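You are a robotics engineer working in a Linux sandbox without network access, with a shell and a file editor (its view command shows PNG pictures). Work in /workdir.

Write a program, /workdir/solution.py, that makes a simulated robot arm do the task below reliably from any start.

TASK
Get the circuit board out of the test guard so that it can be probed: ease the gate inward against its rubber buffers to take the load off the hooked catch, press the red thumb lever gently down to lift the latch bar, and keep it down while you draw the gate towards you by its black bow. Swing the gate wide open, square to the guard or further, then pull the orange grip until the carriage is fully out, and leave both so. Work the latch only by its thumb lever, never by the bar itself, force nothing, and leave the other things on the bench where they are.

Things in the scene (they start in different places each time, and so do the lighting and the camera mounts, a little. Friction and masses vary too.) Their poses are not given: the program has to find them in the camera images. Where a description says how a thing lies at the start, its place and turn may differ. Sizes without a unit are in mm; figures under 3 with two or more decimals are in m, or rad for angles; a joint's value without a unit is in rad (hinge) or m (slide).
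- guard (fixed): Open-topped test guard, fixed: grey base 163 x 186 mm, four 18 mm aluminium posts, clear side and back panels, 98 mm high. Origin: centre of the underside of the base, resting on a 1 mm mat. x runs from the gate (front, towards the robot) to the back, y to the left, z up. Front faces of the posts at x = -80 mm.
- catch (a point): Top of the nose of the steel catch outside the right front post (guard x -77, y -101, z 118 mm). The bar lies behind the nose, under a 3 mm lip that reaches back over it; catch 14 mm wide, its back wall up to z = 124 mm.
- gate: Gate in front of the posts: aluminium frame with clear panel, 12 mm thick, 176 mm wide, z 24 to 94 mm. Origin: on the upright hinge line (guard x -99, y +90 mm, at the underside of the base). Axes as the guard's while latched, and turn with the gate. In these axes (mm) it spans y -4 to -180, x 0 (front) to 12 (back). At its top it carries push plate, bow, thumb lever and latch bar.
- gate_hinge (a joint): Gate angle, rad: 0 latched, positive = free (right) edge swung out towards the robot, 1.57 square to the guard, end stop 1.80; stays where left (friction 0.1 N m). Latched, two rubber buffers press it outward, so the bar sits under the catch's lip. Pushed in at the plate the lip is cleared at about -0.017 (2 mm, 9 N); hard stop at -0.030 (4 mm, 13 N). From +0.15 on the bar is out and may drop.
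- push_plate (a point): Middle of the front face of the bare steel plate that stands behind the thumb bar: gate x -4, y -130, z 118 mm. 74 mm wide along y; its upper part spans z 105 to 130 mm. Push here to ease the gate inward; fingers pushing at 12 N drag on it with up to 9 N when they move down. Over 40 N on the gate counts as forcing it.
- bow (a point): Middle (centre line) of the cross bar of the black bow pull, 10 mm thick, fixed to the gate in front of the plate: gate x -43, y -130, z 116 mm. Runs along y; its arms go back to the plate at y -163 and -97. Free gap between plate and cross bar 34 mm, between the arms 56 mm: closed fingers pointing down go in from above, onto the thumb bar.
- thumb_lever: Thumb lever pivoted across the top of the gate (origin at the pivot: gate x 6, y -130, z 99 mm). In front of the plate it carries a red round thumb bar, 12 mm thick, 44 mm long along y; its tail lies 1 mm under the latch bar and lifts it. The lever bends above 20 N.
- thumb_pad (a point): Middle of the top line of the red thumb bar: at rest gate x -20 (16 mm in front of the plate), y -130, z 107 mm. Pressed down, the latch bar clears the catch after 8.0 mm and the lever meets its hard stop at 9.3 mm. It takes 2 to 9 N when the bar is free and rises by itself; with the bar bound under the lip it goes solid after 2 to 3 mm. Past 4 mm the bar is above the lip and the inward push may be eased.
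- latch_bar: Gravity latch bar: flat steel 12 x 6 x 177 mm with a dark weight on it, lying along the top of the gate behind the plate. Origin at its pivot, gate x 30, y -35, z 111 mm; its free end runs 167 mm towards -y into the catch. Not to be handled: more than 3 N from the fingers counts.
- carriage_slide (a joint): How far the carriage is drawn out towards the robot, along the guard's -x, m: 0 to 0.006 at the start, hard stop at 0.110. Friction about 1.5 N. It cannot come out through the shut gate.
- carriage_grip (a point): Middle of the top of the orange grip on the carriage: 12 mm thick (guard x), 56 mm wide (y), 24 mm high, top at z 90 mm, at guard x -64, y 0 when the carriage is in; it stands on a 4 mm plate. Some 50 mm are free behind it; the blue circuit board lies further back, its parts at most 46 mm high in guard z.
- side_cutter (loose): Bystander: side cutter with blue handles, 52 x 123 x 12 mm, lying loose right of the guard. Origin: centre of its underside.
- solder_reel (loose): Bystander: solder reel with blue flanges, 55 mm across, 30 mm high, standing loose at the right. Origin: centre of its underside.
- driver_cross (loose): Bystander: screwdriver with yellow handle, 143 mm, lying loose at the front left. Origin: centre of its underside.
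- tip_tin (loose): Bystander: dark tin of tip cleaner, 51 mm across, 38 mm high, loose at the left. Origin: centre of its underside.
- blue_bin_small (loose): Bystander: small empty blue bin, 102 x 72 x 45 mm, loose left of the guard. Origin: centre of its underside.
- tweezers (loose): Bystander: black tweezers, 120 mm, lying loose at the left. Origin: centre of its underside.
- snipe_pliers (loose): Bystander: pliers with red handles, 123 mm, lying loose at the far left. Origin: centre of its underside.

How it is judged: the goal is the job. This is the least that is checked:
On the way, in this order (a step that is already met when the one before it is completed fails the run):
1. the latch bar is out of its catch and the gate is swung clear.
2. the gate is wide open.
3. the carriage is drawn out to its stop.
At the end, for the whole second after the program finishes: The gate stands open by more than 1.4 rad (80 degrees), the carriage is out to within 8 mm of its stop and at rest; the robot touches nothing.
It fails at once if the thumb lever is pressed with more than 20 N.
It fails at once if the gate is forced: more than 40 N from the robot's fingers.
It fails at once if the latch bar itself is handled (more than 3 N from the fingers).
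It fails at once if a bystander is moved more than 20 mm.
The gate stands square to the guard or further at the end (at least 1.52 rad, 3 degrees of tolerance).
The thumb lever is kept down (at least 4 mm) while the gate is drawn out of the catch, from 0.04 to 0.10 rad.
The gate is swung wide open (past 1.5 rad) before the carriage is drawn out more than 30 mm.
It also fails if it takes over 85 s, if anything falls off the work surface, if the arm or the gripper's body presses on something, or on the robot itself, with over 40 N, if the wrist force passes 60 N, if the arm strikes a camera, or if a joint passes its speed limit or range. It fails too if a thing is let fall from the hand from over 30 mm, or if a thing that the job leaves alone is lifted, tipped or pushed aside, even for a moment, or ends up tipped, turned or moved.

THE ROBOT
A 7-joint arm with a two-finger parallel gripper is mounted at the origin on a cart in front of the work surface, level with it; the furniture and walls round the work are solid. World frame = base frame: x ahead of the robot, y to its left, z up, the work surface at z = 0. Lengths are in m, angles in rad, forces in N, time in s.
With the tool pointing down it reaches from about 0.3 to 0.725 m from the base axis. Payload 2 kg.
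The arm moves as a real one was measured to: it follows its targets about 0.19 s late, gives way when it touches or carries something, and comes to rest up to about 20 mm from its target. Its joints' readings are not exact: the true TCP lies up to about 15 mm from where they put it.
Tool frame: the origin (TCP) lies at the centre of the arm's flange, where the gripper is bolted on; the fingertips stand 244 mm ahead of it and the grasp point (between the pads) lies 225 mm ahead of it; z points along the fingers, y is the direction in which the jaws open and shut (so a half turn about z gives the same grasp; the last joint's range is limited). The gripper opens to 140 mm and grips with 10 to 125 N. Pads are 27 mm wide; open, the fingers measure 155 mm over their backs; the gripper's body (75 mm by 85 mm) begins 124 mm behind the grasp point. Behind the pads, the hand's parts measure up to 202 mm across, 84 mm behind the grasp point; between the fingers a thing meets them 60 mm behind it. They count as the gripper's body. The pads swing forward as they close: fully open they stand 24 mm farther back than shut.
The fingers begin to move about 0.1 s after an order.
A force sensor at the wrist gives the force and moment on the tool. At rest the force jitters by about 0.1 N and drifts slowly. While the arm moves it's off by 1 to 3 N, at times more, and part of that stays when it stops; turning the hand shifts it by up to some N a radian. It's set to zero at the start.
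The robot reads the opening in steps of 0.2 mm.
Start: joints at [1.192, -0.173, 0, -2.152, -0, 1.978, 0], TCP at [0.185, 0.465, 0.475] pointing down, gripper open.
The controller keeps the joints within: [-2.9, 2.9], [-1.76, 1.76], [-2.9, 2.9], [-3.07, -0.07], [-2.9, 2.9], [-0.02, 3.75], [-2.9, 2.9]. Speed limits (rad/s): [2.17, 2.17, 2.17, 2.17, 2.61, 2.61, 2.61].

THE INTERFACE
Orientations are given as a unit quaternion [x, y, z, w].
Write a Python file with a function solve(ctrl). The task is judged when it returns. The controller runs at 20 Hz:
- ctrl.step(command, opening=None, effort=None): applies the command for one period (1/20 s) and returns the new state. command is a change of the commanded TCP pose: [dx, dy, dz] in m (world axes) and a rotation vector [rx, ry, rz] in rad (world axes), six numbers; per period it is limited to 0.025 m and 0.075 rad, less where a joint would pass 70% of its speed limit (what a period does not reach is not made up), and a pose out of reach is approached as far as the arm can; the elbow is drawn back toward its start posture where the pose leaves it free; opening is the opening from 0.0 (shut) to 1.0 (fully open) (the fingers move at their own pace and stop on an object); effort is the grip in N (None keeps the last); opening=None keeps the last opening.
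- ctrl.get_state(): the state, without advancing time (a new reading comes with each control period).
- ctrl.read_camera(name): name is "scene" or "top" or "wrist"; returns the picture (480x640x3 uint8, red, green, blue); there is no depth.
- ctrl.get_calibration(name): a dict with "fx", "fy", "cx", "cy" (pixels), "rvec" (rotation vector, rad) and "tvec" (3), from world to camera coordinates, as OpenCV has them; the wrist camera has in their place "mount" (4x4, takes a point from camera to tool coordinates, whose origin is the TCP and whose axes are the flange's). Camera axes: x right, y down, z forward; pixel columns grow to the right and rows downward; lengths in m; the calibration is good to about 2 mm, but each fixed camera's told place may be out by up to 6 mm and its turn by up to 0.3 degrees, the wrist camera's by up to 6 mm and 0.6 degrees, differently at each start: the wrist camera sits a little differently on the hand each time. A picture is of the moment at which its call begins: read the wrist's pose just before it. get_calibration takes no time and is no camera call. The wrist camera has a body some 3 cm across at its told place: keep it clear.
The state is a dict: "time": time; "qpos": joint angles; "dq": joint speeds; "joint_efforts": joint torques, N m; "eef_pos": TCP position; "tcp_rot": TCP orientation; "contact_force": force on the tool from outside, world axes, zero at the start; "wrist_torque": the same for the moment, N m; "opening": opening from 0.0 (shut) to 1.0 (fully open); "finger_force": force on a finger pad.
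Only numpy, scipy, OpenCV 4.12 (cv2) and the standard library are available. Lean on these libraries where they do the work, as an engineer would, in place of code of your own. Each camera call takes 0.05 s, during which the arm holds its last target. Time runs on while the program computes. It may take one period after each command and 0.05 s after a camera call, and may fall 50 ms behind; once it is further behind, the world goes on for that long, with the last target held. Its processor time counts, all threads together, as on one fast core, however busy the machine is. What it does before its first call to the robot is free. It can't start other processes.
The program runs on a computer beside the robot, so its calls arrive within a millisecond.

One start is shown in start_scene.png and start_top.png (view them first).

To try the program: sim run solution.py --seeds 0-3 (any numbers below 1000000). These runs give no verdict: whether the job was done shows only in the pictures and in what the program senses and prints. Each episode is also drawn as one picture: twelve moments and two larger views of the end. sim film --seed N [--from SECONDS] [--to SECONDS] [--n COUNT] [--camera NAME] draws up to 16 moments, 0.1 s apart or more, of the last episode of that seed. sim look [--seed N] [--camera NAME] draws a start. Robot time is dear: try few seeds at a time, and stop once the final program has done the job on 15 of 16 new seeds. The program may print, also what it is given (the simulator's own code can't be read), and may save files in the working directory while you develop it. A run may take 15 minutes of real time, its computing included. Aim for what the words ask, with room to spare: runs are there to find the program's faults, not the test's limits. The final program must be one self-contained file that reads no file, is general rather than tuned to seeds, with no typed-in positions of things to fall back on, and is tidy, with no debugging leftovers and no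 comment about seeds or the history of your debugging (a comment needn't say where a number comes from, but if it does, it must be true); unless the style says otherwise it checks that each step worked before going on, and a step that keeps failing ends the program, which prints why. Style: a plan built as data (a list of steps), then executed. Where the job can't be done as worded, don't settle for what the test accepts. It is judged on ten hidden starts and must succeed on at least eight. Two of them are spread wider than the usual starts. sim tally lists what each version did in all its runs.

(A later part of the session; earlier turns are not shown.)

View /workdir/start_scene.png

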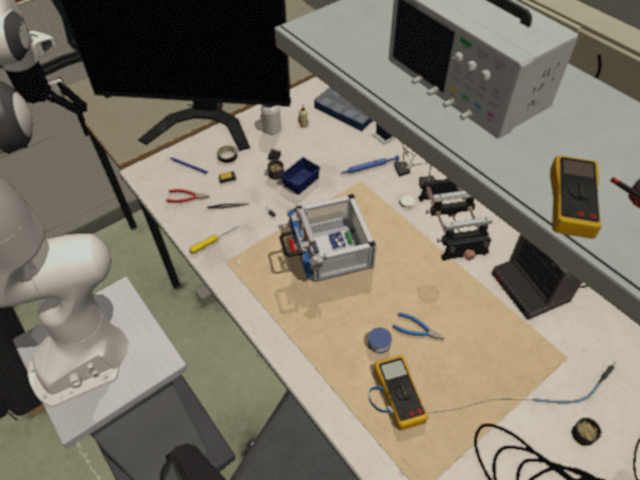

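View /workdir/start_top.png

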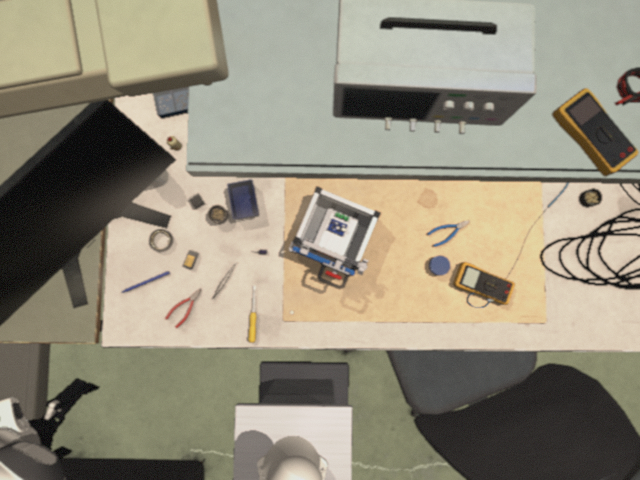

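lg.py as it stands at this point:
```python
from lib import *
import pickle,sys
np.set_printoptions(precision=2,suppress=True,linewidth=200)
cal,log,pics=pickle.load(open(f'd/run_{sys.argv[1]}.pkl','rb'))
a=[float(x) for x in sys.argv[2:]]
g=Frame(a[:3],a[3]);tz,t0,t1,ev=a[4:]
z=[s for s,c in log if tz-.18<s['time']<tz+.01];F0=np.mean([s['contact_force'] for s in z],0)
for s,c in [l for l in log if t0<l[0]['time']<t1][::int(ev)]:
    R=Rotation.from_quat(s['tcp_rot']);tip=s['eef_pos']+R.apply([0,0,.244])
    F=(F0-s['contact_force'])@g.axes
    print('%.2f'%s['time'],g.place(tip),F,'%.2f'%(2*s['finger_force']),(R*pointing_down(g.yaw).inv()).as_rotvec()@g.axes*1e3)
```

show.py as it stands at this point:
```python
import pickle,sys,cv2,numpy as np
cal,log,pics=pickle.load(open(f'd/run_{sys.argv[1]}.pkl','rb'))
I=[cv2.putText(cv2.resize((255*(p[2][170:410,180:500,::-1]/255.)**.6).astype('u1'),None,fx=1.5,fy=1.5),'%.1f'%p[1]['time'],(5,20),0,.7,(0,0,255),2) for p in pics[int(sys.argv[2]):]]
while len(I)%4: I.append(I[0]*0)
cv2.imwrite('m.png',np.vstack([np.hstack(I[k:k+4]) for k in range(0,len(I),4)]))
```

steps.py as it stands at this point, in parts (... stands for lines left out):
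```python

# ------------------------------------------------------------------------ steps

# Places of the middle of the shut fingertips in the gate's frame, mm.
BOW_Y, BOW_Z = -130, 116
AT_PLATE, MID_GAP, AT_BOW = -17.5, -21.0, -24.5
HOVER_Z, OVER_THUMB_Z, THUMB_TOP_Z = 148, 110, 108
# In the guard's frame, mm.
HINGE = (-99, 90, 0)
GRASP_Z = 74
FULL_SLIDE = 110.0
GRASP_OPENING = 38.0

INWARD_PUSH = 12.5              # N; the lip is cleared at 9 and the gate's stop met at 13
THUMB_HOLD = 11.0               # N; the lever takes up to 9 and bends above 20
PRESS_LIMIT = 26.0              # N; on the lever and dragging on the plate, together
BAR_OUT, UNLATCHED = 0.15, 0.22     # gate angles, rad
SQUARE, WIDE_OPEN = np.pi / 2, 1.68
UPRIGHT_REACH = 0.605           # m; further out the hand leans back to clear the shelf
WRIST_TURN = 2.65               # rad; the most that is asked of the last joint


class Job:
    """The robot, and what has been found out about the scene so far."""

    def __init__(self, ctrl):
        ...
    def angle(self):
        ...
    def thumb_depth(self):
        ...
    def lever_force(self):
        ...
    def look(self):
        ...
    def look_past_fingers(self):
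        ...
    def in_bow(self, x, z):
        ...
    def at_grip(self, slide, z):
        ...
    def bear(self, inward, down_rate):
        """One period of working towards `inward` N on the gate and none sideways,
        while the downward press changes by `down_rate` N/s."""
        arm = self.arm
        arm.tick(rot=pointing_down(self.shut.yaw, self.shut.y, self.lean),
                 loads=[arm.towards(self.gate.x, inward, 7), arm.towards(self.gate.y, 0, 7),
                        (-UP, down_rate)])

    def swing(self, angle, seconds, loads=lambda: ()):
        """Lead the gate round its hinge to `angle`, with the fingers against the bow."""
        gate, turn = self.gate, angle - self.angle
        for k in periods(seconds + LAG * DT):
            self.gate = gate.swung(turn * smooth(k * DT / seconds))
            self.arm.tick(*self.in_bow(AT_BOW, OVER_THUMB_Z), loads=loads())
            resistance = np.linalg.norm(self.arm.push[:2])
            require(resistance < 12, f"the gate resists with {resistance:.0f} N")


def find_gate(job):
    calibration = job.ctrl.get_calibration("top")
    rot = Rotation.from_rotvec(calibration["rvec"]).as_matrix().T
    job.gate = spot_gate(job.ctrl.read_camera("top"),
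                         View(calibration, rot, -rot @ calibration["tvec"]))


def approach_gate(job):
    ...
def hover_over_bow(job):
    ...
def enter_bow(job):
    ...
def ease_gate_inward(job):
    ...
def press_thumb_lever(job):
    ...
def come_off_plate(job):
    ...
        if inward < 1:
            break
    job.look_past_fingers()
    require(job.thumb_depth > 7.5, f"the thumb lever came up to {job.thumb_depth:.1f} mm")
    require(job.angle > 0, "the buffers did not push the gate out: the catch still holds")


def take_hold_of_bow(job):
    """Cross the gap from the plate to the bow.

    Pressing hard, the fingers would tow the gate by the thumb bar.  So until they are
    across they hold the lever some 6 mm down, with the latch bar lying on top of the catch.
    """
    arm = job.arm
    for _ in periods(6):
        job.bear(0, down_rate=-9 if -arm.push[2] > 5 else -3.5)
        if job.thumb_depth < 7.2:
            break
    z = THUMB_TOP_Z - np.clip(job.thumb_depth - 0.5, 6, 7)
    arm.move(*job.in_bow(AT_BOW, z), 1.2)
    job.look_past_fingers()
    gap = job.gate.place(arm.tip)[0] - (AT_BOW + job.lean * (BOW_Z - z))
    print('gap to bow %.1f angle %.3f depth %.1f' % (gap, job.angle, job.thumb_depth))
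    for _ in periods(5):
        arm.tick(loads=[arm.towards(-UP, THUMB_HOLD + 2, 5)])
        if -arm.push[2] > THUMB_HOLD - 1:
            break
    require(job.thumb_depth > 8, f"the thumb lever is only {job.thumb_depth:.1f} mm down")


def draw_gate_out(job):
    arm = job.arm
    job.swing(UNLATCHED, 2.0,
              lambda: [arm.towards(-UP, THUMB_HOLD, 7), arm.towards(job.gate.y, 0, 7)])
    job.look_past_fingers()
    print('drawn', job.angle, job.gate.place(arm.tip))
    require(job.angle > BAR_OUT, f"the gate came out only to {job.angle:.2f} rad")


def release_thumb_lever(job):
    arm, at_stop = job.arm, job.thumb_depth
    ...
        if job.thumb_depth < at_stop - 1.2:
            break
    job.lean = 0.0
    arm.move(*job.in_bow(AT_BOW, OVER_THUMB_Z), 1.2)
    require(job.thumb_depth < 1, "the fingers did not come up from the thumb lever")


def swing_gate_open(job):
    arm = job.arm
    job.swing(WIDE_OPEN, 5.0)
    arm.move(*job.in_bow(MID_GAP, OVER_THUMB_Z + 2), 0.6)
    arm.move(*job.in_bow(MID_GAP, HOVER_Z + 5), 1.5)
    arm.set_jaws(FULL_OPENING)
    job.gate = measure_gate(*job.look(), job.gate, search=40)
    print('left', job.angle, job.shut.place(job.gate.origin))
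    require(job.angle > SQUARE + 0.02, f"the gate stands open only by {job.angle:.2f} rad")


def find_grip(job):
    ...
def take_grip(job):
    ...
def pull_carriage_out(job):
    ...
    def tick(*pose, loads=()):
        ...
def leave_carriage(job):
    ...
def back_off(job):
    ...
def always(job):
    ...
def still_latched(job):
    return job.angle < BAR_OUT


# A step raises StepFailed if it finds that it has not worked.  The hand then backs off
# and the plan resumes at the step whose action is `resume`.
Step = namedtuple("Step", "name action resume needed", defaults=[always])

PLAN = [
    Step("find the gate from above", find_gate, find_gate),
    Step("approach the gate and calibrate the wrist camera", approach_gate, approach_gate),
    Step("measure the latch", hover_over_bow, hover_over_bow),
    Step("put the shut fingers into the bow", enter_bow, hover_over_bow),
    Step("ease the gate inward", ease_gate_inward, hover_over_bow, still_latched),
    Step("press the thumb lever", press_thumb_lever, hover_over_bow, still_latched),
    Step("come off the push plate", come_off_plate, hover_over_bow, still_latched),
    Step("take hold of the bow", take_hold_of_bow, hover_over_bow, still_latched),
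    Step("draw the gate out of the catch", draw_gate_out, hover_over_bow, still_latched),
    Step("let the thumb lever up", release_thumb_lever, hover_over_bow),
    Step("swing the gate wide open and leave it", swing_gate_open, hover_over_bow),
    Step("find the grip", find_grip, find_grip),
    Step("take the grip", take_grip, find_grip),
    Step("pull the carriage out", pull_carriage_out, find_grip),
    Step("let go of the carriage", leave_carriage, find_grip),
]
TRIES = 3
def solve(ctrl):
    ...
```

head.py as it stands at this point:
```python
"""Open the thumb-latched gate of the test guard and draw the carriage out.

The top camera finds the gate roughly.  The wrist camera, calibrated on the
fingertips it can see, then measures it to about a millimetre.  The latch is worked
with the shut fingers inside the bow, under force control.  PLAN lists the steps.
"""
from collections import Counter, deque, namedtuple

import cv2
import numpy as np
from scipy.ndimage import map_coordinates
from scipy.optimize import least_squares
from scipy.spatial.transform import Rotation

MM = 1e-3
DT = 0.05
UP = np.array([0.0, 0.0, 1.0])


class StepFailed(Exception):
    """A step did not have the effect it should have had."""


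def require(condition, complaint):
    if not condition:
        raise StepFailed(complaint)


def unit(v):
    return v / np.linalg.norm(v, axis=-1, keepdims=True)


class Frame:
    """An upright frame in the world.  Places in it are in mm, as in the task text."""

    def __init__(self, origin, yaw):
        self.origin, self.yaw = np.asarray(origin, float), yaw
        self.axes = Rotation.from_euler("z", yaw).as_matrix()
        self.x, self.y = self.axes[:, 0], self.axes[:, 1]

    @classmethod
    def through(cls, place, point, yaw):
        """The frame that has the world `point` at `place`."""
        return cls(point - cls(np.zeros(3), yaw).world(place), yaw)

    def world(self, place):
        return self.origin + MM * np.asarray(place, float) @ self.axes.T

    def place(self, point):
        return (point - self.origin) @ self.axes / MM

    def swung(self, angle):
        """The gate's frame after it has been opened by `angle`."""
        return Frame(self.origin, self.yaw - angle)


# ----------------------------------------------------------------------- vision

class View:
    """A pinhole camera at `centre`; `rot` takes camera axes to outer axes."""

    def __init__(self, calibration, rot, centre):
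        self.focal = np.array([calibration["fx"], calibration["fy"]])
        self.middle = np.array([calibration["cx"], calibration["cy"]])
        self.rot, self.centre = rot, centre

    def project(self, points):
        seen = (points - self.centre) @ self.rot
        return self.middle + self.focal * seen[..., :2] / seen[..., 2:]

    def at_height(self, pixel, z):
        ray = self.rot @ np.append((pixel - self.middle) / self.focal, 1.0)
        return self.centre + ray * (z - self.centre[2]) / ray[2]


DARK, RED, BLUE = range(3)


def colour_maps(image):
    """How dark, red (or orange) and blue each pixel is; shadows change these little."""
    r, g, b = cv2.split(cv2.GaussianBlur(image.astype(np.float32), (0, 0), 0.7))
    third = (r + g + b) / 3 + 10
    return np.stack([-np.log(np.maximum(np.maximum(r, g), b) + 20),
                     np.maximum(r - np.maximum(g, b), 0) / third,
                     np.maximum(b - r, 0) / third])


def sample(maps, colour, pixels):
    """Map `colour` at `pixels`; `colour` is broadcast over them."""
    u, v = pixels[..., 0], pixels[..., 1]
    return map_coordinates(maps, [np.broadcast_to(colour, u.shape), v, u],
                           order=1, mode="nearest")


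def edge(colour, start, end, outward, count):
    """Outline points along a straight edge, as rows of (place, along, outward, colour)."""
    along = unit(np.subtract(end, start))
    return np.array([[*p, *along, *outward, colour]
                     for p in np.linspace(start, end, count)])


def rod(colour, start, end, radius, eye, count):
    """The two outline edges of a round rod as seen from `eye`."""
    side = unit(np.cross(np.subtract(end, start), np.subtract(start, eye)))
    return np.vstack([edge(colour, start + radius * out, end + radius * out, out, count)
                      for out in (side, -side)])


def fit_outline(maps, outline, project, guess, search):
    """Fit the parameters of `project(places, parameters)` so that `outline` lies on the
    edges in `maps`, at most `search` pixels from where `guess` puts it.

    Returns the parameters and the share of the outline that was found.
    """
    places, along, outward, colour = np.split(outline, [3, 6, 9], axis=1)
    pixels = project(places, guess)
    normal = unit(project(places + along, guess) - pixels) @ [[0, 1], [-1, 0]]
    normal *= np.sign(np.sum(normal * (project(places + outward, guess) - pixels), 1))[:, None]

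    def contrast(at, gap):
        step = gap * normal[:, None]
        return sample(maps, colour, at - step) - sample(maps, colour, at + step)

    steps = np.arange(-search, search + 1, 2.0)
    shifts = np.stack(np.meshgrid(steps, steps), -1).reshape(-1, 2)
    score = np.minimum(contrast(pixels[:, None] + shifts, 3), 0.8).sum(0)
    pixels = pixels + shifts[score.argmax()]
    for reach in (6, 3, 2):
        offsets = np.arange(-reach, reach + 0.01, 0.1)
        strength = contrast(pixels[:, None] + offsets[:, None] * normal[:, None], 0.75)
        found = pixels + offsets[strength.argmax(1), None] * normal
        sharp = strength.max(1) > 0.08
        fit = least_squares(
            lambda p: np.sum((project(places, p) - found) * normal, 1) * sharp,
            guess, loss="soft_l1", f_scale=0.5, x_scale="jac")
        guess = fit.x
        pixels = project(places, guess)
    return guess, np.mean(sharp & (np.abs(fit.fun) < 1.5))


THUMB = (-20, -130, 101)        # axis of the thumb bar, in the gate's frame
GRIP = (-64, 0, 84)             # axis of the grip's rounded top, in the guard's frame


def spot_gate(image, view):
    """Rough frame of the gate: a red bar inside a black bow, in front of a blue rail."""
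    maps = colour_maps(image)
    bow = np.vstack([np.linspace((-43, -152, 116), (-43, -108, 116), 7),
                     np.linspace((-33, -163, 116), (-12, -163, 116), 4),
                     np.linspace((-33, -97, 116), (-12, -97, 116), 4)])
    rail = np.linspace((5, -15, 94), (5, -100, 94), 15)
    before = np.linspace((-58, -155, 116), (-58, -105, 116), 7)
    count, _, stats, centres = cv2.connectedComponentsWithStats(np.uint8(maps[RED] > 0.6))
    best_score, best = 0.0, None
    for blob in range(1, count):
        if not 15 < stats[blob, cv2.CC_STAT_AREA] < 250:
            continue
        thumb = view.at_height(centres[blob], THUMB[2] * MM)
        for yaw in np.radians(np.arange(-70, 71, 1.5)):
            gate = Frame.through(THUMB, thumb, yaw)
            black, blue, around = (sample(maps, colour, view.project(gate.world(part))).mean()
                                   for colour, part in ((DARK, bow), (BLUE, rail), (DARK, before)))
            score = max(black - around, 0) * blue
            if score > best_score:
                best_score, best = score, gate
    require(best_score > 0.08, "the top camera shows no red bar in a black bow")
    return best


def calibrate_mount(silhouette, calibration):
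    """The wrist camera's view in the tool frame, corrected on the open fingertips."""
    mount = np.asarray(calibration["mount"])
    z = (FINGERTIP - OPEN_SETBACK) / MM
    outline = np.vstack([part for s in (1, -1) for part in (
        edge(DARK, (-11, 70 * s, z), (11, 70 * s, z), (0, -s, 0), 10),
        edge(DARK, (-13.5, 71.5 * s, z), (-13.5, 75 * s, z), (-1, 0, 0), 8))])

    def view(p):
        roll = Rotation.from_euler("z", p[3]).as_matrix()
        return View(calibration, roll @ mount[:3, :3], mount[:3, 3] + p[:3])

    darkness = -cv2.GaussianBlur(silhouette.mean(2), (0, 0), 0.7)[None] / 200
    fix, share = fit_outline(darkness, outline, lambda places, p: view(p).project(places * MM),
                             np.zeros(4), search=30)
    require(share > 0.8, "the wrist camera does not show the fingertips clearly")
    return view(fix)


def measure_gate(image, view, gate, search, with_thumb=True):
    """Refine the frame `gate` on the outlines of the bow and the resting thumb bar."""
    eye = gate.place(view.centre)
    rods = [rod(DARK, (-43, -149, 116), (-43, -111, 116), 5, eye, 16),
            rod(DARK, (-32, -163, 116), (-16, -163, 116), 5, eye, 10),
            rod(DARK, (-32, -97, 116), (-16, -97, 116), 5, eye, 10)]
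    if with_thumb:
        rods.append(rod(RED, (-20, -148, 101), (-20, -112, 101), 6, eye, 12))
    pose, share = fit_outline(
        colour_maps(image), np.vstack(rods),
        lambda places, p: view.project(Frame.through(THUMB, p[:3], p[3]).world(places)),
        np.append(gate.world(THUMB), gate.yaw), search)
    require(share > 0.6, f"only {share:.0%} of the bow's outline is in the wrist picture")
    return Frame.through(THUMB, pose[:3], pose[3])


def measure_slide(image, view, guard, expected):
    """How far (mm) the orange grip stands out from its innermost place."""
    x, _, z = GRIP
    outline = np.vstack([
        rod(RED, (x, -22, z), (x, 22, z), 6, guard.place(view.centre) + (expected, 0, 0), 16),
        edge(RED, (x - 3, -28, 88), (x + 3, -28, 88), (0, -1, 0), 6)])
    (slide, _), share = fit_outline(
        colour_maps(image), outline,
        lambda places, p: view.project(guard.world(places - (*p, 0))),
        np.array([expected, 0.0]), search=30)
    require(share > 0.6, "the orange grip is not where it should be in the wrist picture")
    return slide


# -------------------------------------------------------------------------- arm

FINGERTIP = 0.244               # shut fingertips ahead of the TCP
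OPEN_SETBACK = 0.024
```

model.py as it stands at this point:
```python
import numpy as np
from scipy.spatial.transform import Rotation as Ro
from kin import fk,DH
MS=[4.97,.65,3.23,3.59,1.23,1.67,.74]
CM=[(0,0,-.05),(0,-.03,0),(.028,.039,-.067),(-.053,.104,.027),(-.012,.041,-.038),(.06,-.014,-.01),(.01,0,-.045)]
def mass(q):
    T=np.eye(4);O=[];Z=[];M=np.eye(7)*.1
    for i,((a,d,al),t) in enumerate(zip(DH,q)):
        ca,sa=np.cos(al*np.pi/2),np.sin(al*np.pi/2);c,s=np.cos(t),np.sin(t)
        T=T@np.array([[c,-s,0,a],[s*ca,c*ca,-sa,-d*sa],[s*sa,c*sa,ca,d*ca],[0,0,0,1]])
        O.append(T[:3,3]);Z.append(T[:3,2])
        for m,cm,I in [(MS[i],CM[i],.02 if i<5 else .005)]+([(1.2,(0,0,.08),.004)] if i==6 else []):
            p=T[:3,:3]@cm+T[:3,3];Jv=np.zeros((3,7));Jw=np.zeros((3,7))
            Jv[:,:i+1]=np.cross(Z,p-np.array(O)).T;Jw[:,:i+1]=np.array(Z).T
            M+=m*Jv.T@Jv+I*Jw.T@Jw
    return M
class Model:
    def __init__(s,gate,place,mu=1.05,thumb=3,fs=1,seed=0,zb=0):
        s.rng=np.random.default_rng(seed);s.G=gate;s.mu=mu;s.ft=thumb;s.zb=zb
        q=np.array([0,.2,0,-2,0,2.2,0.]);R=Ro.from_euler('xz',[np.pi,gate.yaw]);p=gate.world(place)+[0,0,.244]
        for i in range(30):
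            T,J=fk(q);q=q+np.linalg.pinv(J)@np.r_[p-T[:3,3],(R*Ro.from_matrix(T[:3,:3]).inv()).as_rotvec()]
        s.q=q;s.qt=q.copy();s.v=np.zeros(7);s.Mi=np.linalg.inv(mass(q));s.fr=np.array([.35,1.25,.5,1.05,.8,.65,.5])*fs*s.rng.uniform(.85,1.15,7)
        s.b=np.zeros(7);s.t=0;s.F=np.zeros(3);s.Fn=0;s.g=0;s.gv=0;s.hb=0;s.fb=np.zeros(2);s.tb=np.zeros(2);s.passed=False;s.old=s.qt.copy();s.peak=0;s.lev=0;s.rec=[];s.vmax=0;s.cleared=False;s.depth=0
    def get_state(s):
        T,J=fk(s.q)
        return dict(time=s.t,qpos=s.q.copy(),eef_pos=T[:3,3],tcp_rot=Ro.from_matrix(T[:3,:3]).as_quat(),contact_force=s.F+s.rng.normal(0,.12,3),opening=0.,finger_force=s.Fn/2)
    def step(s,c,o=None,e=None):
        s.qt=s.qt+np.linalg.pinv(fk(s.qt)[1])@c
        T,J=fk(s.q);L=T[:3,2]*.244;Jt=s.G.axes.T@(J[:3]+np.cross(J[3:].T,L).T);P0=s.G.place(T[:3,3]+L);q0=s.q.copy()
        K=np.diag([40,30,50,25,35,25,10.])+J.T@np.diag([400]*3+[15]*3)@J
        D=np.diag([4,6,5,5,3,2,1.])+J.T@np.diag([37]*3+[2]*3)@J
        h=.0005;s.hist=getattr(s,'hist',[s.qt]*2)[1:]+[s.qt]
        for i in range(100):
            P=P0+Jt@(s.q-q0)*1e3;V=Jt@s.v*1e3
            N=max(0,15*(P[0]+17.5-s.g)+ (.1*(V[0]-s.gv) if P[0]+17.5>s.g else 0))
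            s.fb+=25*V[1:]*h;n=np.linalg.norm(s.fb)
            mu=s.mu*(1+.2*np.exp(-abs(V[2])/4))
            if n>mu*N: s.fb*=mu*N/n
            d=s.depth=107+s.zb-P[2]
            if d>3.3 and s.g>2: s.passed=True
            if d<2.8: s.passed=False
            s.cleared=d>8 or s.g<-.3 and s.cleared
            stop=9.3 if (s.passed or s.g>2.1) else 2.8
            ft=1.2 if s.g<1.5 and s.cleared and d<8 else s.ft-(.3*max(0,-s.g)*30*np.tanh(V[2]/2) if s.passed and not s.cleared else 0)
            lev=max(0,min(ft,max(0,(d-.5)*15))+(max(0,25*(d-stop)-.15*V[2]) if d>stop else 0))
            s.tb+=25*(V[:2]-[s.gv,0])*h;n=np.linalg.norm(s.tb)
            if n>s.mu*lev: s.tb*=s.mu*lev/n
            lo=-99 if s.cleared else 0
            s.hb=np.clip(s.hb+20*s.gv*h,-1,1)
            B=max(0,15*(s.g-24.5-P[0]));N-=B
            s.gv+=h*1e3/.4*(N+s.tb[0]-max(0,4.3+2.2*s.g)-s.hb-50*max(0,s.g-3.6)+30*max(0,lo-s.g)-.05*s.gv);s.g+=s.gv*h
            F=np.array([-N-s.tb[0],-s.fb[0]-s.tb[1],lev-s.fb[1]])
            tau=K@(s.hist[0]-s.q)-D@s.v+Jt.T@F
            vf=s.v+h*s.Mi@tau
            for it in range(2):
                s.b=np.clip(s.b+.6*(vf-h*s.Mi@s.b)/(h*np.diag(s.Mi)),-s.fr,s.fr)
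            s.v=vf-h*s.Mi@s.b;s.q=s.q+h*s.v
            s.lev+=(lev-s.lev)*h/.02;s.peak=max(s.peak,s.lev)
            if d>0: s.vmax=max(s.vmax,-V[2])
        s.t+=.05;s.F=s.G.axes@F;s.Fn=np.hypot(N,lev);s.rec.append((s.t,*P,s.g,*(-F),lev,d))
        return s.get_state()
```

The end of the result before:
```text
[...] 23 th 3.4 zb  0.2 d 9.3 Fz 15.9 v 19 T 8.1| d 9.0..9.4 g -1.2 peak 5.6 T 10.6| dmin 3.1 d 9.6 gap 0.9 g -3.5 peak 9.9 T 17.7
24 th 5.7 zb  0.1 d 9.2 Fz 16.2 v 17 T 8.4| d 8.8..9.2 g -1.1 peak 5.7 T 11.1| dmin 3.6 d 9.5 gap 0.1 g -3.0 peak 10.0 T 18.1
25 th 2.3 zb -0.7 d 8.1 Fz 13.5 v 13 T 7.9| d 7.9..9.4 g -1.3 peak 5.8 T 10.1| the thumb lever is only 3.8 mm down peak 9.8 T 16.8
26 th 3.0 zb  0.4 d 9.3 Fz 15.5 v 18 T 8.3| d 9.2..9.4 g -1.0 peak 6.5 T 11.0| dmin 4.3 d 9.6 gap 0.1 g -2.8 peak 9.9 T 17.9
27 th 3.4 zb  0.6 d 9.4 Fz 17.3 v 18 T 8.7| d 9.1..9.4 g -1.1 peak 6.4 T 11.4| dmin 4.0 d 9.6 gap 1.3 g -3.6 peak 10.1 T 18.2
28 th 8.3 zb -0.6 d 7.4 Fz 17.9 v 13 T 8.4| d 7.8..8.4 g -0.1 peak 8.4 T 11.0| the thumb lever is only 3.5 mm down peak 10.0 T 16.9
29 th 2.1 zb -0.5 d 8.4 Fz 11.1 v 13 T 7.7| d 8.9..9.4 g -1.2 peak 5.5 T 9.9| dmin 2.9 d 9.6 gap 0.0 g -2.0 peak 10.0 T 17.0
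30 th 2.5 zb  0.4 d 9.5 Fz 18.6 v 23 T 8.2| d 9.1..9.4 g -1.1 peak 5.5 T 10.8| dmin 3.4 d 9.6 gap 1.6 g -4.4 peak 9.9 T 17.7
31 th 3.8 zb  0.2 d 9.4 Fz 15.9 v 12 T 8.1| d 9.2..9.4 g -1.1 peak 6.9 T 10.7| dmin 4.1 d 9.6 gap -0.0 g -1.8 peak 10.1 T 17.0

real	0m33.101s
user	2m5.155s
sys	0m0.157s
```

```bash
cd /workdir; python3 - <<'E'
s=open('steps.py').read()
a=s.index('def take_hold_of_bow');b=s.index('def swing_gate_open')
s=s[:a]+'''def lean_on_bow(job):
    """Rock the fingers back on the round thumb bar until they bear on the bow.

    Drawn back upright, they would not slide across the gap but tow the gate by the lever.
    """
    arm, start, seconds = job.arm, job.lean, 2.5
    x, _, z = job.gate.place(arm.tip)
    lean = brentq(lambda lean: at_bow(z, lean) - x, -0.5, 0.6)
    lean = min(lean, (np.hypot(*arm.tip[:2]) - NEAR_REACH) / HAND_LENGTH)
    for k in periods(seconds + LAG * DT):
        job.lean = start + (lean - start) * smooth(k * DT / seconds)
        arm.tick(*job.in_bow(x, z), loads=job.holding_thumb())
    job.look_past_fingers()
    x, _, z = job.gate.place(arm.tip)
    print('lean %.3f gap to bow %.1f angle %.3f depth %.1f' % (lean, x - at_bow(z, lean), job.angle, job.thumb_depth))
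    require(job.thumb_depth > 7, f"the thumb lever came up to {job.thumb_depth:.1f} mm")


def draw_gate_out(job):
    job.swing(UNLATCHED, 2.0, THUMB_TOP_Z - job.thumb_depth, job.lean, job.holding_thumb)
    job.look_past_fingers()
    print('drawn', job.angle, job.gate.place(job.arm.tip))
    require(job.angle > BAR_OUT, f"the gate came out only to {job.angle:.2f} rad")


def release_thumb_lever(job):
    arm, at_stop = job.arm, job.thumb_depth
    for _ in periods(3):
        if job.thumb_depth < max(at_stop - 1.2, 1):
            break
        arm.tick(loads=[(UP, 7), arm.towards(job.gate.y, 0, 7)])
    arm.move(*job.in_bow(at_bow(OVER_THUMB_Z, job.lean), OVER_THUMB_Z), 1.2)
    arm.settle()
    require(job.thumb_depth < 1, "the fingers did not come up from the thumb lever")


'''+s[b:]
s=s.replace("    job.swing(WIDE_OPEN, 5.0)\n","    job.swing(WIDE_OPEN, 5.0, OVER_THUMB_Z, lean=0.0)\n")
a=s.index('    def swing(');b=s.index('def find_gate')
s=s[:a]+'''    def holding_thumb(self):
        """The loads that keep the thumb lever down without straining the hinge."""
        return [self.arm.towards(-UP, THUMB_HOLD, 7), self.arm.towards(self.gate.y, 0, 7)]

    def swing(self, angle, seconds, z, lean, loads=tuple):
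        """Lead the gate round to `angle` by the bow; the hand takes on `lean` early on."""
        gate, turn, start = self.gate, angle - self.angle, self.lean
        for k in periods(seconds + LAG * DT):
            self.gate = gate.swung(turn * smooth(k * DT / seconds))
            self.lean = start + (lean - start) * smooth(2.2 * k * DT / seconds)
            self.arm.tick(*self.in_bow(at_bow(z, self.lean), z), loads=loads())
            resistance = np.linalg.norm(self.arm.push[:2])
            require(resistance < 12, f"the gate resists with {resistance:.0f} N")


def at_bow(z, lean):
    """Gate x of the fingertips' middle at height `z` when the fingers touch the bow."""
    return BOW_X + (BOW_Z - z) * np.tan(lean) + BOW_STANDOFF / np.cos(lean)


'''+s[b:]
s=s.replace("BOW_Y, BOW_Z = -130, 116","BOW_X, BOW_Y, BOW_Z = -43, -130, 116\nBOW_STANDOFF = 19.0").replace("AT_PLATE, MID_GAP, AT_BOW = -17.5, -21.0, -24.5","AT_PLATE, MID_GAP = -17.5, -20.7")
s=s.replace("WRIST_TURN = 2.65","NEAR_REACH = 0.32\nHAND_LENGTH = 0.35\nWRIST_TURN = 2.65")
s=s.replace('"take hold of the bow", take_hold_of_bow','"lean the fingers on the bow", lean_on_bow')
open('steps.py','w').write(s)
E
sed -i 's/import least_squares/import brentq, least_squares/' head.py
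cat head.py arm.py > lib.py; cat head.py arm.py steps.py wrap.py > dev.py; sim run dev.py --seeds 5
```

```text
seed 5: ran (53.65 s, 0.3 s of it while the program computed)
  peaks (forces smoothed over 0.04 s; joint_speed as a share of its limit): {'wrist_N': 18.78, 'joint_speed': 0.27}
  printed:
    0.00 find_gate [-387.   385.9  229.3] [0. 0. 0.]
    4.05 approach_gate [ -54.2 -135.6  175.6] [-1.9  0.8 -0.2]
    6.22 hover_over_bow [ -20.5 -132.1  149.6] [-1.6  0.4 -0.4]
    SHUT 0.48118 -0.00935 0.00581 -0.22987 [ 2.9  2.2 -1.1]
    9.86 enter_bow [ -20.8 -128.9  110.2] [-0.  -0.1  0.1]
    12.51 ease_gate_inward [ -15.  -128.8  109.7] [12.   0.1 -0.2]
    16.46 press_thumb_lever [ -13.7 -128.5   99.7] [ 12.1  -0.  -11.7]
    18.96 come_off_plate [ -17.1 -128.2   99.3] [ 0.6 -0.4 -9. ]
    lean 0.336 gap to bow 0.4 angle 0.025 depth 7.5
    21.71 lean_on_bow [ -17.  -125.6  100.5] [  2.9  -0.4 -11.3]
    drawn 0.22089193871110704 [ -17.1 -126.1  100.3]
    23.96 draw_gate_out [ -17.1 -126.1  100.3] [  0.9  -2.7 -11.1]
    27.11 release_thumb_lever [ -20.4 -129.2  109.6] [-0.9 -1.7 -0.8]
    left 1.6742998091561374 [-2.   1.9  0.9]
    35.61 swing_gate_open [ -19.1 -126.7  152.7] [-2.   0.1  0.3]
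    slide 0.3495952704278448
    39.42 find_grip [ 87.   47.8 152.8] [-1.7  0.2  0.2]
    gap 10.944
    43.12 take_grip [87.8 45.9 73.2] [-0.5  1.4 -0.8]
    pulled 111.12523601416018 [-7.1  0.1 -0. ]
    49.23 pull_carriage_out [100.3 -63.9  71.9] [ 0.6 -4.5 -0. ]
    slide 110.06808635745018
    52.23 leave_carriage [ 99.2 -63.5 152.8] [0.  0.  0.2]
    Done: gate open by 1.67 rad, carriage out by 110 mm.
    log 89799
seed 5 drawn, picture: /workdir/pics/film_12_5.png
1 run
```

```bash
cd /workdir; python3 lg.py 89799 0.48118 -0.00935 0.00581 -0.22987 9.86 14.3 30 3; python3 show.py 89799 -7; python3 -c "
import pickle,numpy as np
c,l,p=pickle.load(open('d/run_89799.pkl','rb'));Q=np.array([s['qpos'] for s,_ in l]);print(Q.min(0).round(2),Q.max(0).round(2))"
```

View /workdir/m.png

```text
14.31 [ -14.02 -128.59  109.17] [ 12.16  -0.06 -11.8 ] 12.18 [  0.44 -20.02  -0.9 ]
14.46 [ -14.05 -128.59  108.6 ] [ 11.38   0.12 -10.08] 11.20 [  0.04 -22.94  -0.79]
14.61 [ -14.22 -128.6   107.78] [ 11.44  -0.13 -10.76] 12.28 [ -0.13 -23.95  -0.8 ]
14.76 [ -14.17 -128.61  107.78] [ 12.28   0.11 -11.96] 13.03 [ -0.14 -24.14  -0.55]
14.91 [ -14.  -128.6  107.7] [ 12.92  -0.22 -12.95] 13.36 [ -0.03 -25.03   0.45]
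15.06 [ -14.13 -128.63  105.67] [ 11.46  -0.25 -10.33] 11.12 [ -0.05 -28.7   -0.  ]
15.21 [ -14.06 -128.61  103.88] [ 12.16   0.09 -10.42] 11.64 [ -0.45 -32.61   0.12]
15.36 [ -14.04 -128.58  103.85] [ 12.25   0.25 -10.47] 12.19 [ -0.14 -32.76  -0.33]
15.51 [ -14.06 -128.58  103.83] [ 12.13   0.03 -10.41] 12.34 [  0.44 -32.74  -1.23]
15.66 [ -13.96 -128.58  103.72] [ 12.73   0.12 -11.79] 12.77 [  0.36 -33.34  -1.07]
15.81 [ -13.93 -128.59  102.11] [ 11.4   -0.08 -10.39] 11.28 [  0.07 -36.84  -0.54]
15.96 [ -13.8  -128.56  100.53] [ 12.26  -0.09 -10.58] 11.77 [ -0.17 -40.63  -0.36]
16.11 [ -13.76 -128.55  100.41] [ 12.4   -0.14 -10.69] 11.96 [ -0.2  -41.03  -0.36]
16.26 [ -13.77 -128.54  100.36] [ 12.72   0.14 -12.19] 12.43 [  0.01 -41.1   -0.23]
16.41 [ -13.76 -128.55   99.77] [ 12.53   0.05 -12.86] 14.28 [  0.48 -42.69  -0.12]
16.56 [ -13.68 -128.54   99.68] [ 11.95   0.06 -12.78] 15.40 [  0.1  -45.75   0.  ]
16.71 [ -13.64 -128.54   99.74] [ 11.78  -0.3  -11.09] 14.44 [ -0.18 -46.95   0.11]
16.86 [ -13.62 -128.53   99.77] [ 11.6   -0.   -10.04] 13.85 [ -0.19 -47.02   0.12]
17.01 [ -13.6  -128.54   99.82] [11.5  -0.25 -8.78] 13.26 [ -0.19 -47.11   0.13]
17.16 [ -13.59 -128.55   99.84] [11.3  -0.21 -7.93] 12.89 [ -0.2  -47.17   0.11]
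17.31 [ -13.57 -128.55   99.87] [11.05 -0.13 -7.29] 12.72 [ -0.21 -47.23   0.12]
17.46 [ -13.78 -128.53   99.86] [10.83 -0.06 -6.96] 12.17 [ -0.15 -47.17   0.06]
17.61 [ -14.13 -128.51   99.84] [ 9.75 -0.16 -6.29] 11.28 [ -0.   -47.11  -0.15]
17.76 [ -14.53 -128.48   99.81] [ 8.76 -0.1  -5.86] 10.45 [  0.03 -46.98  -0.15]
17.91 [ -15.02 -128.45   99.76] [ 7.79 -0.02 -6.5 ] 9.97 [  0.05 -46.81  -0.18]
18.06 [ -15.65 -128.41   99.71] [ 6.74 -0.33 -6.5 ] 9.13 [  0.07 -46.63  -0.17]
18.21 [ -16.37 -128.27   99.66] [ 5.8   0.14 -6.79] 8.61 [  0.1  -46.43   0.01]
18.36 [ -17.13 -128.16   99.58] [ 4.78 -0.28 -7.04] 8.20 [  0.08 -46.19   0.19]
18.51 [ -17.86 -128.05   99.52] [ 3.42  0.13 -7.55] 8.07 [  0.06 -45.98   0.36]
18.66 [ -18.6  -127.97   99.45] [ 2.5   0.01 -8.1 ] 8.45 [  0.06 -45.73   0.46]
18.81 [ -19.33 -127.87   99.37] [ 1.31 -0.12 -8.69] 8.91 [  0.13 -45.5    0.46]
18.96 [ -19.95 -127.78   99.31] [ 0.59 -0.41 -8.97] 9.15 [  0.18 -45.33   0.5 ]
19.16 [ -20.45 -127.75   99.28] [ 0.05 -0.42 -9.4 ] 9.27 [  0.2  -45.19   0.16]
19.31 [ -21.08 -127.66   99.25] [-0.79 -0.19 -9.01] 9.05 [  2.21 -45.21  -3.15]
19.46 [ -21.19 -127.58   99.2 ] [ -0.66   0.26 -10.26] 10.54 [  1.84 -49.7  -12.26]
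19.61 [ -21.15 -127.5    99.21] [  0.06   0.16 -11.17] 11.28 [  0.92 -61.76 -22.79]
19.76 [ -21.13 -127.38   99.28] [  0.59  -0.53 -11.44] 11.45 [  0.22 -80.7  -25.15]
19.91 [ -20.83 -127.28   99.4 ] [  0.68  -0.97 -11.12] 11.25 [  -0.58 -104.52  -25.17]
20.06 [ -20.73 -126.94   99.52] [  1.66   0.69 -10.56] 11.19 [  -0.43 -129.5   -26.34]
20.21 [ -20.62 -126.78   99.64] [  1.62  -0.13 -11.07] 11.19 [  -1.08 -155.4   -26.73]
20.36 [ -20.47 -126.53   99.76] [  1.96   0.58 -11.03] 11.23 [  -1.29 -181.88  -27.36]
20.51 [ -20.42 -126.25   99.89] [  1.95   0.58 -10.65] 11.15 [  -1.48 -208.45  -26.  ]
20.66 [ -20.34 -126.1   100.02] [  2.33   0.01 -11.  ] 11.10 [  -2.26 -234.88  -24.16]
20.81 [ -20.34 -125.84  100.13] [  2.8    0.28 -10.62] 10.95 [  -2.03 -259.9   -23.97]
20.96 [ -20.33 -125.77  100.26] [  2.32  -1.6  -10.98] 10.71 [  -2.64 -282.88  -24.41]
21.11 [ -20.33 -125.61  100.35] [  2.04  -2.32 -10.57] 10.53 [  -3.03 -302.8   -24.68]
21.26 [ -20.37 -125.38  100.41] [  1.75  -1.62 -10.67] 10.45 [  -3.18 -319.04  -23.13]
21.41 [ -20.39 -125.24  100.46] [  2.19  -1.52 -11.09] 10.85 [  -3.83 -331.01  -22.55]
21.56 [ -20.09 -125.19  100.48] [  2.89  -0.77 -11.43] 12.05 [  -4.01 -336.05  -22.66]
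21.71 [ -20.1  -125.17  100.48] [  2.86  -0.42 -11.26] 11.83 [  -3.8  -336.05  -23.04]
21.91 [ -20.09 -125.03  100.48] [  3.     1.24 -11.41] 11.99 [  -3.92 -336.06  -22.59]
22.06 [ -20.16 -124.96  100.53] [ 1.46  2.   -9.6 ] 10.45 [  -4.06 -336.2   -22.31]
22.21 [ -21.04 -124.84  100.53] [-0.07  1.09 -8.62] 9.87 [  -5.67 -336.46  -23.54]
22.36 [ -22.46 -124.64  100.48] [-0.01  0.91 -9.66] 10.75 [  -7.22 -336.85  -37.63]
22.51 [ -24.5  -124.32  100.45] [  0.36   1.6  -10.13] 11.74 [  -8.82 -337.6   -59.  ]
22.66 [ -27.02 -123.86  100.45] [  0.31   0.65 -10.58] 12.50 [ -10.87 -338.88  -82.32]
22.81 [ -29.71 -123.26  100.46] [  0.18   0.48 -10.89] 13.25 [ -13.48 -340.53 -105.57]
22.96 [ -32.32 -122.63  100.47] [  0.69   0.68 -10.89] 14.24 [ -16.59 -342.34 -128.35]
23.11 [ -35.32 -121.83  100.45] [  0.12   0.75 -10.44] 13.85 [ -20.02 -341.32 -150.44]
23.26 [ -38.51 -120.89  100.4 ] [  0.6    0.72 -10.92] 12.45 [ -22.9  -337.98 -172.35]
23.41 [ -41.11 -120.1   100.35] [ -0.07   0.58 -10.85] 11.65 [ -25.83 -335.66 -191.66]
23.56 [ -42.98 -119.49  100.34] [  0.25   0.22 -10.5 ] 11.53 [ -30.11 -334.88 -205.86]
23.71 [ -44.18 -119.09  100.33] [  0.48   0.29 -10.49] 11.50 [ -33.85 -334.42 -215.57]
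23.86 [ -44.28 -119.13  100.33] [  0.28  -0.44 -11.03] 12.00 [ -36.3  -334.65 -219.91]
24.06 [ -44.28 -119.25  100.34] [  0.1   -2.81 -10.57] 11.77 [ -37.95 -334.72 -217.14]
24.21 [ -44.28 -119.17  100.33] [  0.05  -1.34 -10.73] 11.77 [ -37.91 -334.7  -216.96]
24.36 [ -44.24 -119.11  100.4 ] [ 0.04 -0.57 -9.64] 11.09 [ -37.89 -334.86 -216.82]
24.51 [ -44.21 -119.08  100.47] [ 0.04 -0.2  -8.58] 10.04 [ -37.72 -335.02 -216.85]
24.66 [ -44.15 -119.07  100.57] [ 0.16 -0.   -7.43] 8.91 [ -36.74 -335.17 -217.55]
24.81 [ -44.1  -119.06  100.67] [ 0.07 -0.11 -6.56] 7.77 [ -36.56 -335.43 -218.22]
24.96 [ -44.03 -119.06  100.78] [ 0.3  -0.19 -5.45] 6.74 [ -38.18 -335.92 -218.66]
25.11 [ -43.98 -119.01  100.9 ] [-0.04  0.16 -4.11] 5.09 [ -37.62 -336.02 -216.73]
25.26 [ -44.   -119.04  101.  ] [-0.22  0.11 -2.79] 3.77 [ -34.   -335.77 -219.28]
25.41 [ -43.99 -119.16  101.06] [-0.06 -1.3  -2.38] 3.62 [ -36.07 -336.16 -220.4 ]
25.56 [ -43.95 -119.08  101.27] [ 0.52 -0.35 -2.07] 3.14 [ -39.07 -336.81 -218.99]
25.71 [ -43.94 -119.01  102.24] [ 1.11  0.26 -2.6 ] 2.70 [ -37.98 -337.6  -219.26]
25.86 [ -43.98 -119.05  103.21] [ 1.45  0.66 -2.85] 2.75 [ -34.22 -338.07 -222.27]
26.01 [ -44.   -119.15  103.25] [ 0.76 -0.87 -2.3 ] 2.73 [ -36.97 -338.17 -216.53]
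26.16 [ -44.04 -119.12  103.99] [ 0.68 -0.85 -2.23] 2.39 [ -39.4  -338.86 -212.1 ]
26.31 [ -44.08 -119.3   106.64] [-0.12 -0.76 -1.9 ] 2.07 [ -37.46 -341.14 -214.25]
26.46 [ -44.93 -120.2   109.07] [-0.37 -1.09 -1.93] 1.99 [ -35.09 -341.11 -218.82]
26.61 [ -46.64 -121.28  109.9 ] [-0.1  -0.39 -1.48] 0.92 [ -35.56 -337.49 -221.73]
26.76 [ -47.57 -121.64  109.6 ] [-0.53 -1.73 -1.41] 2.42 [ -37.95 -334.97 -219.08]
26.91 [ -47.58 -121.59  109.62] [-0.67 -1.42 -1.05] 2.07 [ -37.57 -335.01 -219.14]
27.06 [ -47.92 -121.54  109.62] [-0.95 -1.32 -0.8 ] 2.04 [ -35.33 -334.86 -220.69]
27.21 [ -48.91 -121.75  109.65] [-0.74 -1.55 -0.69] 1.80 [ -36.07 -332.94 -220.31]
27.36 [ -49.58 -121.92  109.55] [-0.8  -1.88 -1.56] 2.46 [ -37.03 -331.13 -219.95]
27.51 [ -50.56 -121.87  109.51] [-1.05 -1.51 -1.21] 2.39 [ -36.16 -325.79 -230.62]
27.66 [ -53.59 -121.8   109.41] [-0.74 -0.79 -0.93] 1.82 [ -36.3  -309.37 -247.37]
27.81 [ -57.58 -121.62  109.28] [-0.78 -0.17  0.22] 1.40 [ -37.96 -285.42 -268.4 ]
27.96 [ -61.63 -120.57  109.13] [-0.88 -0.14 -0.23] 1.03 [ -41.58 -257.33 -294.45]
28.11 [ -65.86 -118.81  109.07] [-0.44  1.27  0.14] 0.84 [ -45.6  -226.55 -326.44]
28.26 [ -70.42 -115.24  109.22] [-0.15  0.88  0.75] 0.62 [ -43.64 -193.52 -366.03]
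28.41 [ -74.72 -109.94  109.68] [-0.64  1.31 -0.01] 0.62 [ -37.27 -160.78 -411.01]
28.56 [ -79.07 -105.26  110.28] [-0.07  1.06  0.19] 0.66 [ -31.85 -129.01 -460.85]
28.71 [ -83.94 -101.1   110.47] [-0.44  1.99  0.96] 0.69 [ -26.71  -97.66 -514.79]
28.86 [-89.33 -96.16 110.35] [-0.43  1.84  0.72] 0.69 [ -20.69  -67.5  -571.28]
29.01 [-94.97 -90.12 110.68] [-0.88  1.6   1.05] 0.78 [ -13.72  -42.2  -629.94]
29.16 [-100.64  -83.47  110.14] [-0.17  1.91 -0.04] 0.80 [  -7.32  -21.87 -690.5 ]
29.31 [-105.9   -76.73  109.56] [0.05 1.87 0.15] 0.69 [  -2.49   -5.88 -753.21]
29.46 [-110.36  -69.93  109.73] [-0.02  1.95  0.65] 0.68 [  -0.67    5.99 -817.59]
29.61 [-113.24  -62.61  110.24] [-0.12  2.46  0.31] 0.72 [   0.68    7.53 -882.89]
29.76 [-117.15  -54.88  110.35] [-0.15  2.31  1.08] 0.93 [   1.09    3.74 -948.47]
29.91 [-121.21  -46.42  110.75] [-1.    2.27  0.37] 1.03 [    2.37    -1.4  -1014.55]
[-0.36 -0.74 -0.41 -2.95 -0.23  1.97 -0.06] [ 1.19  0.02  0.28 -2.15  0.17  2.8   2.02]
```

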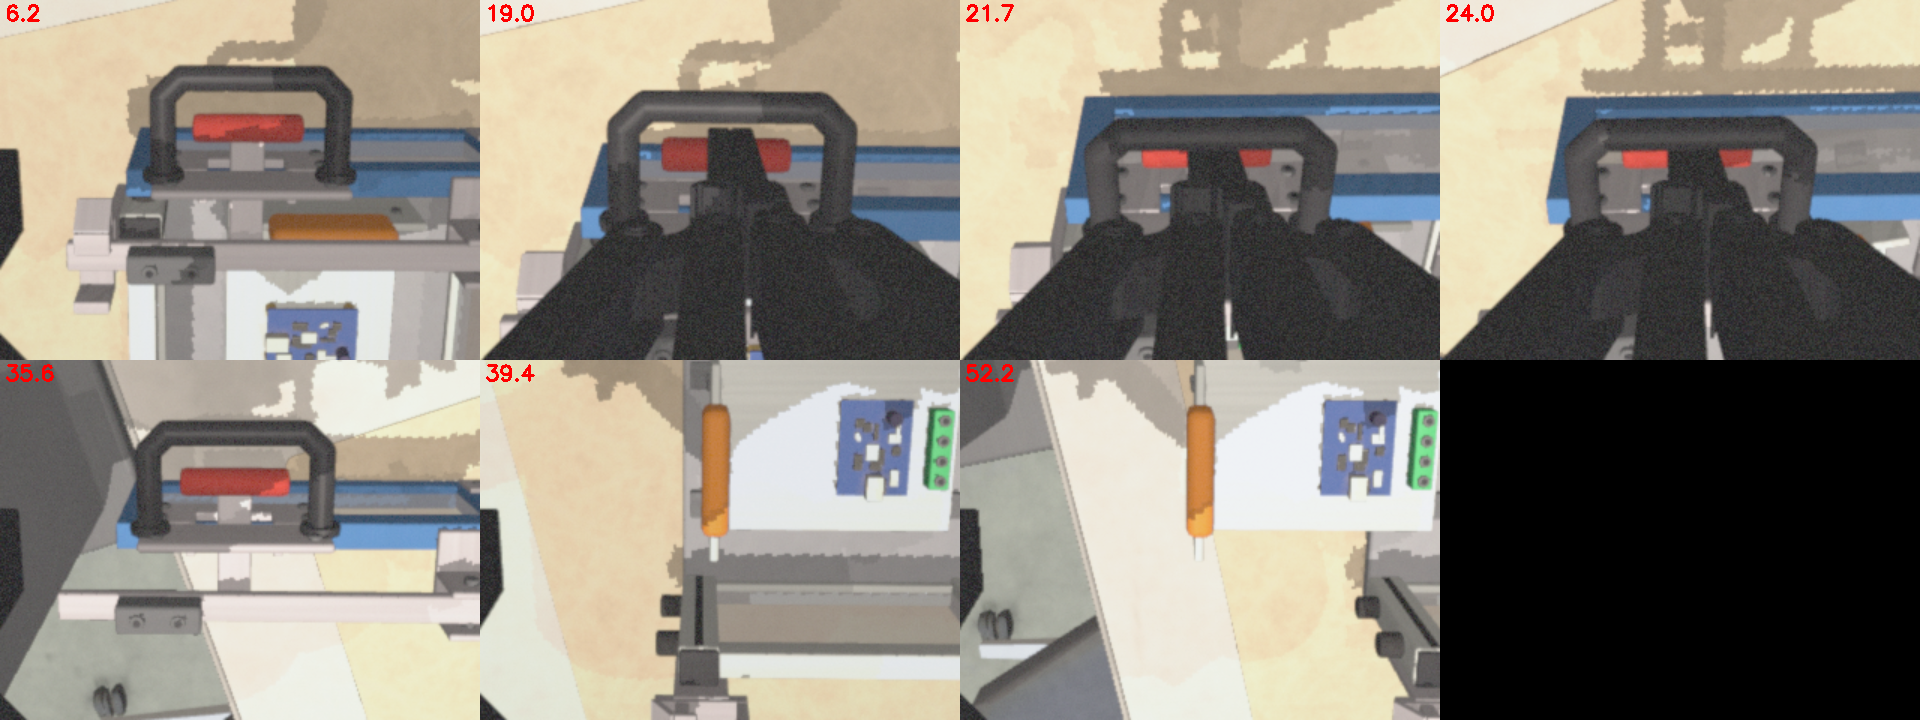

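```bash
cd /workdir; python3 - <<'E'
s=open('steps.py').read()
a=s.index('def lean_on_bow');b=s.index('def draw_gate_out')
s=s[:a]+'''def take_hold_of_bow(job):
    """Cross the gap from the plate to the bow.

    Pressing hard, the fingers would tow the gate by the thumb bar.  So until they are
    across they hold the lever some 7 mm down, with the latch bar lying on top of the catch.
    """
    arm, at_stop = job.arm, job.thumb_depth
    for _ in periods(3):
        job.bear(0, down_rate=arm.towards(-UP, 2, 9)[1])
        if -arm.push[2] < 4 or job.thumb_depth < at_stop - 0.8:
            break
    x, z = job.gate.place(arm.tip)[0], THUMB_TOP_Z - at_stop + LET_UP
    arm.tick(*job.in_bow(x, z))
    for _ in periods(2.5):
        arm.tick()
        if job.thumb_depth < at_stop - LET_UP + 0.7:
            break
    arm.move(*job.in_bow(at_bow(z, job.lean) - 0.7, z), 1.2)
    job.look_past_fingers()
    gap = job.gate.place(arm.tip)[0] - at_bow(z, job.lean)
    print('gap to bow %.1f angle %.3f depth %.1f' % (gap, job.angle, job.thumb_depth))
    for _ in periods(5):
        arm.tick(loads=[arm.towards(-UP, THUMB_HOLD + 2, 5)])
        if -arm.push[2] > THUMB_HOLD - 1:
            break
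    require(job.thumb_depth > at_stop - 1, "the thumb lever did not go back down to its stop")


'''+s[b:]
s=s.replace('"lean the fingers on the bow", lean_on_bow','"take hold of the bow", take_hold_of_bow').replace("NEAR_REACH = 0.32\nHAND_LENGTH = 0.35\n","LET_UP = 2.5\n")
open('steps.py','w').write(s)
E
sed -i 's/import brentq, least_squares/import least_squares/' head.py
sed -i "s/s.g-24.5-P\[0\]/s.g-23.2-P[0]/" model.py; sed -i 's/m.g+24.5/m.g+23.2/' t.py; python3 t.py | cut -c1-20,80-; python3 t.py 1 | tail -75
```

```text
 0 th 7.2 zb  0.4 d  dmin 4.2 d 9.4 gap 1.6 g -4.5 peak 10.9 T 17.4
 1 th 3.0 zb -0.3 d dmin 5.1 d 9.6 gap 0.0 g -3.0 peak 10.0 T 16.3
 2 th 2.5 zb  0.1 d dmin 6.4 d 9.6 gap 1.8 g -4.5 peak 9.9 T 16.7
 3 th 2.2 zb -0.6 d dmin 5.6 d 9.6 gap 0.0 g -2.9 peak 10.1 T 14.9
 4 th 8.7 zb  0.2 d dmin 3.1 d 9.3 gap 0.4 g -3.6 peak 8.7 T 18.8
 5 th 3.6 zb -0.6 d dmin 4.6 d 9.6 gap 0.0 g -3.0 peak 10.0 T 16.9
 6 th 3.1 zb  0.7 d dmin 5.1 d 9.6 gap 0.1 g -3.4 peak 9.9 T 17.2
 7 th 3.3 zb -0.3 d dmin 4.7 d 9.6 gap 1.4 g -4.5 peak 10.0 T 15.9
 8 th 5.6 zb  0.5 d dmin 4.2 d 9.5 gap 0.0 g -2.9 peak 9.9 T 17.9
 9 th 3.7 zb  0.3 d dmin 3.8 d 9.5 gap 1.6 g -5.1 peak 9.8 T 16.3
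10 th 3.9 zb  0.0 d dmin 6.0 d 9.5 gap -0.0 g -3.0 peak 9.9 T 16.2
11 th 2.3 zb -0.5 d dmin 5.8 d 9.6 gap 1.9 g -4.7 peak 10.0 T 16.3
12 th 5.3 zb -0.2 d dmin 4.2 d 9.5 gap 0.1 g -3.0 peak 9.8 T 16.7
13 th 3.7 zb -0.6 d dmin 4.4 d 9.5 gap 1.3 g -4.4 peak 9.9 T 16.9
14 th 3.7 zb  0.2 d dmin 4.8 d 9.6 gap 0.0 g -3.1 peak 10.1 T 16.6
15 th 3.4 zb  0.1 d dmin 5.7 d 9.6 gap 0.1 g -2.9 peak 10.0 T 15.6
16 th 6.8 zb  0.2 d  dmin 4.7 d 9.4 gap -0.0 g -3.0 peak 10.1 T 17.4
17 th 3.7 zb -0.4 d dmin 6.4 d 9.6 gap 0.0 g -2.9 peak 10.1 T 16.0
18 th 2.8 zb  0.7 d dmin 5.2 d 9.6 gap 0.1 g -3.2 peak 9.9 T 16.9
19 th 2.8 zb -0.3 d dmin 4.4 d 9.6 gap 0.1 g -3.1 peak 10.0 T 16.1
20 th 5.4 zb -0.1 d dmin 4.1 d 9.5 gap 0.0 g -2.8 peak 10.0 T 17.1
21 th 3.6 zb  0.2 d dmin 4.9 d 9.6 gap 1.1 g -4.2 peak 10.1 T 16.7
22 th 2.7 zb -0.1 d dmin 4.6 d 9.6 gap 1.3 g -4.6 peak 10.1 T 16.6
23 th 3.4 zb  0.2 d dmin 4.7 d 9.6 gap 1.6 g -4.6 peak 10.3 T 15.9
24 th 5.7 zb  0.1 d dmin 4.3 d 9.5 gap 0.1 g -3.3 peak 10.0 T 17.2
25 th 2.3 zb -0.7 d min 5.2 d 9.6 gap 0.0 g -3.4 peak 10.0 T 14.8
26 th 3.0 zb  0.4 d dmin 5.0 d 9.6 gap 0.0 g -2.9 peak 10.0 T 17.1
27 th 3.4 zb  0.6 d dmin 5.3 d 9.6 gap 1.4 g -4.1 peak 9.9 T 16.3
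28 th 8.3 zb -0.6 d dmin 4.8 d 9.4 gap -0.0 g -3.1 peak 10.2 T 16.5
29 th 2.1 zb -0.5 d min 6.4 d 9.6 gap 0.1 g -2.9 peak 10.0 T 14.7
30 th 2.5 zb  0.4 d dmin 4.8 d 9.6 gap 1.7 g -4.8 peak 9.9 T 16.1
31 th 3.8 zb  0.2 d dmin 6.4 d 9.6 gap 0.0 g -2.7 peak 10.0 T 15.7
[[   3.   -15.9 -130.1 ...    0.1    0.    -2.6]
 [   3.1  -15.5 -130.1 ...    0.1    0.    -2.6]
 [   3.2  -15.2 -130.1 ...    0.1    0.    -2.6]
 ...
 [  16.1  -26.2 -129.2 ...   -9.     9.     9.5]
 [  16.2  -26.2 -129.2 ...   -9.5    9.5    9.6]
 [  16.3  -26.2 -129.2 ...  -10.1   10.1    9.6]]
 1 th 3.0 zb -0.3 d 8.7 Fz 12.8 v 20 T 8.1| d 9.2..9.4 g -1.0 peak 6.7 T 10.6| dmin 5.1 d 9.6 gap 0.0 g -3.0 peak 10.0 T 16.3
```

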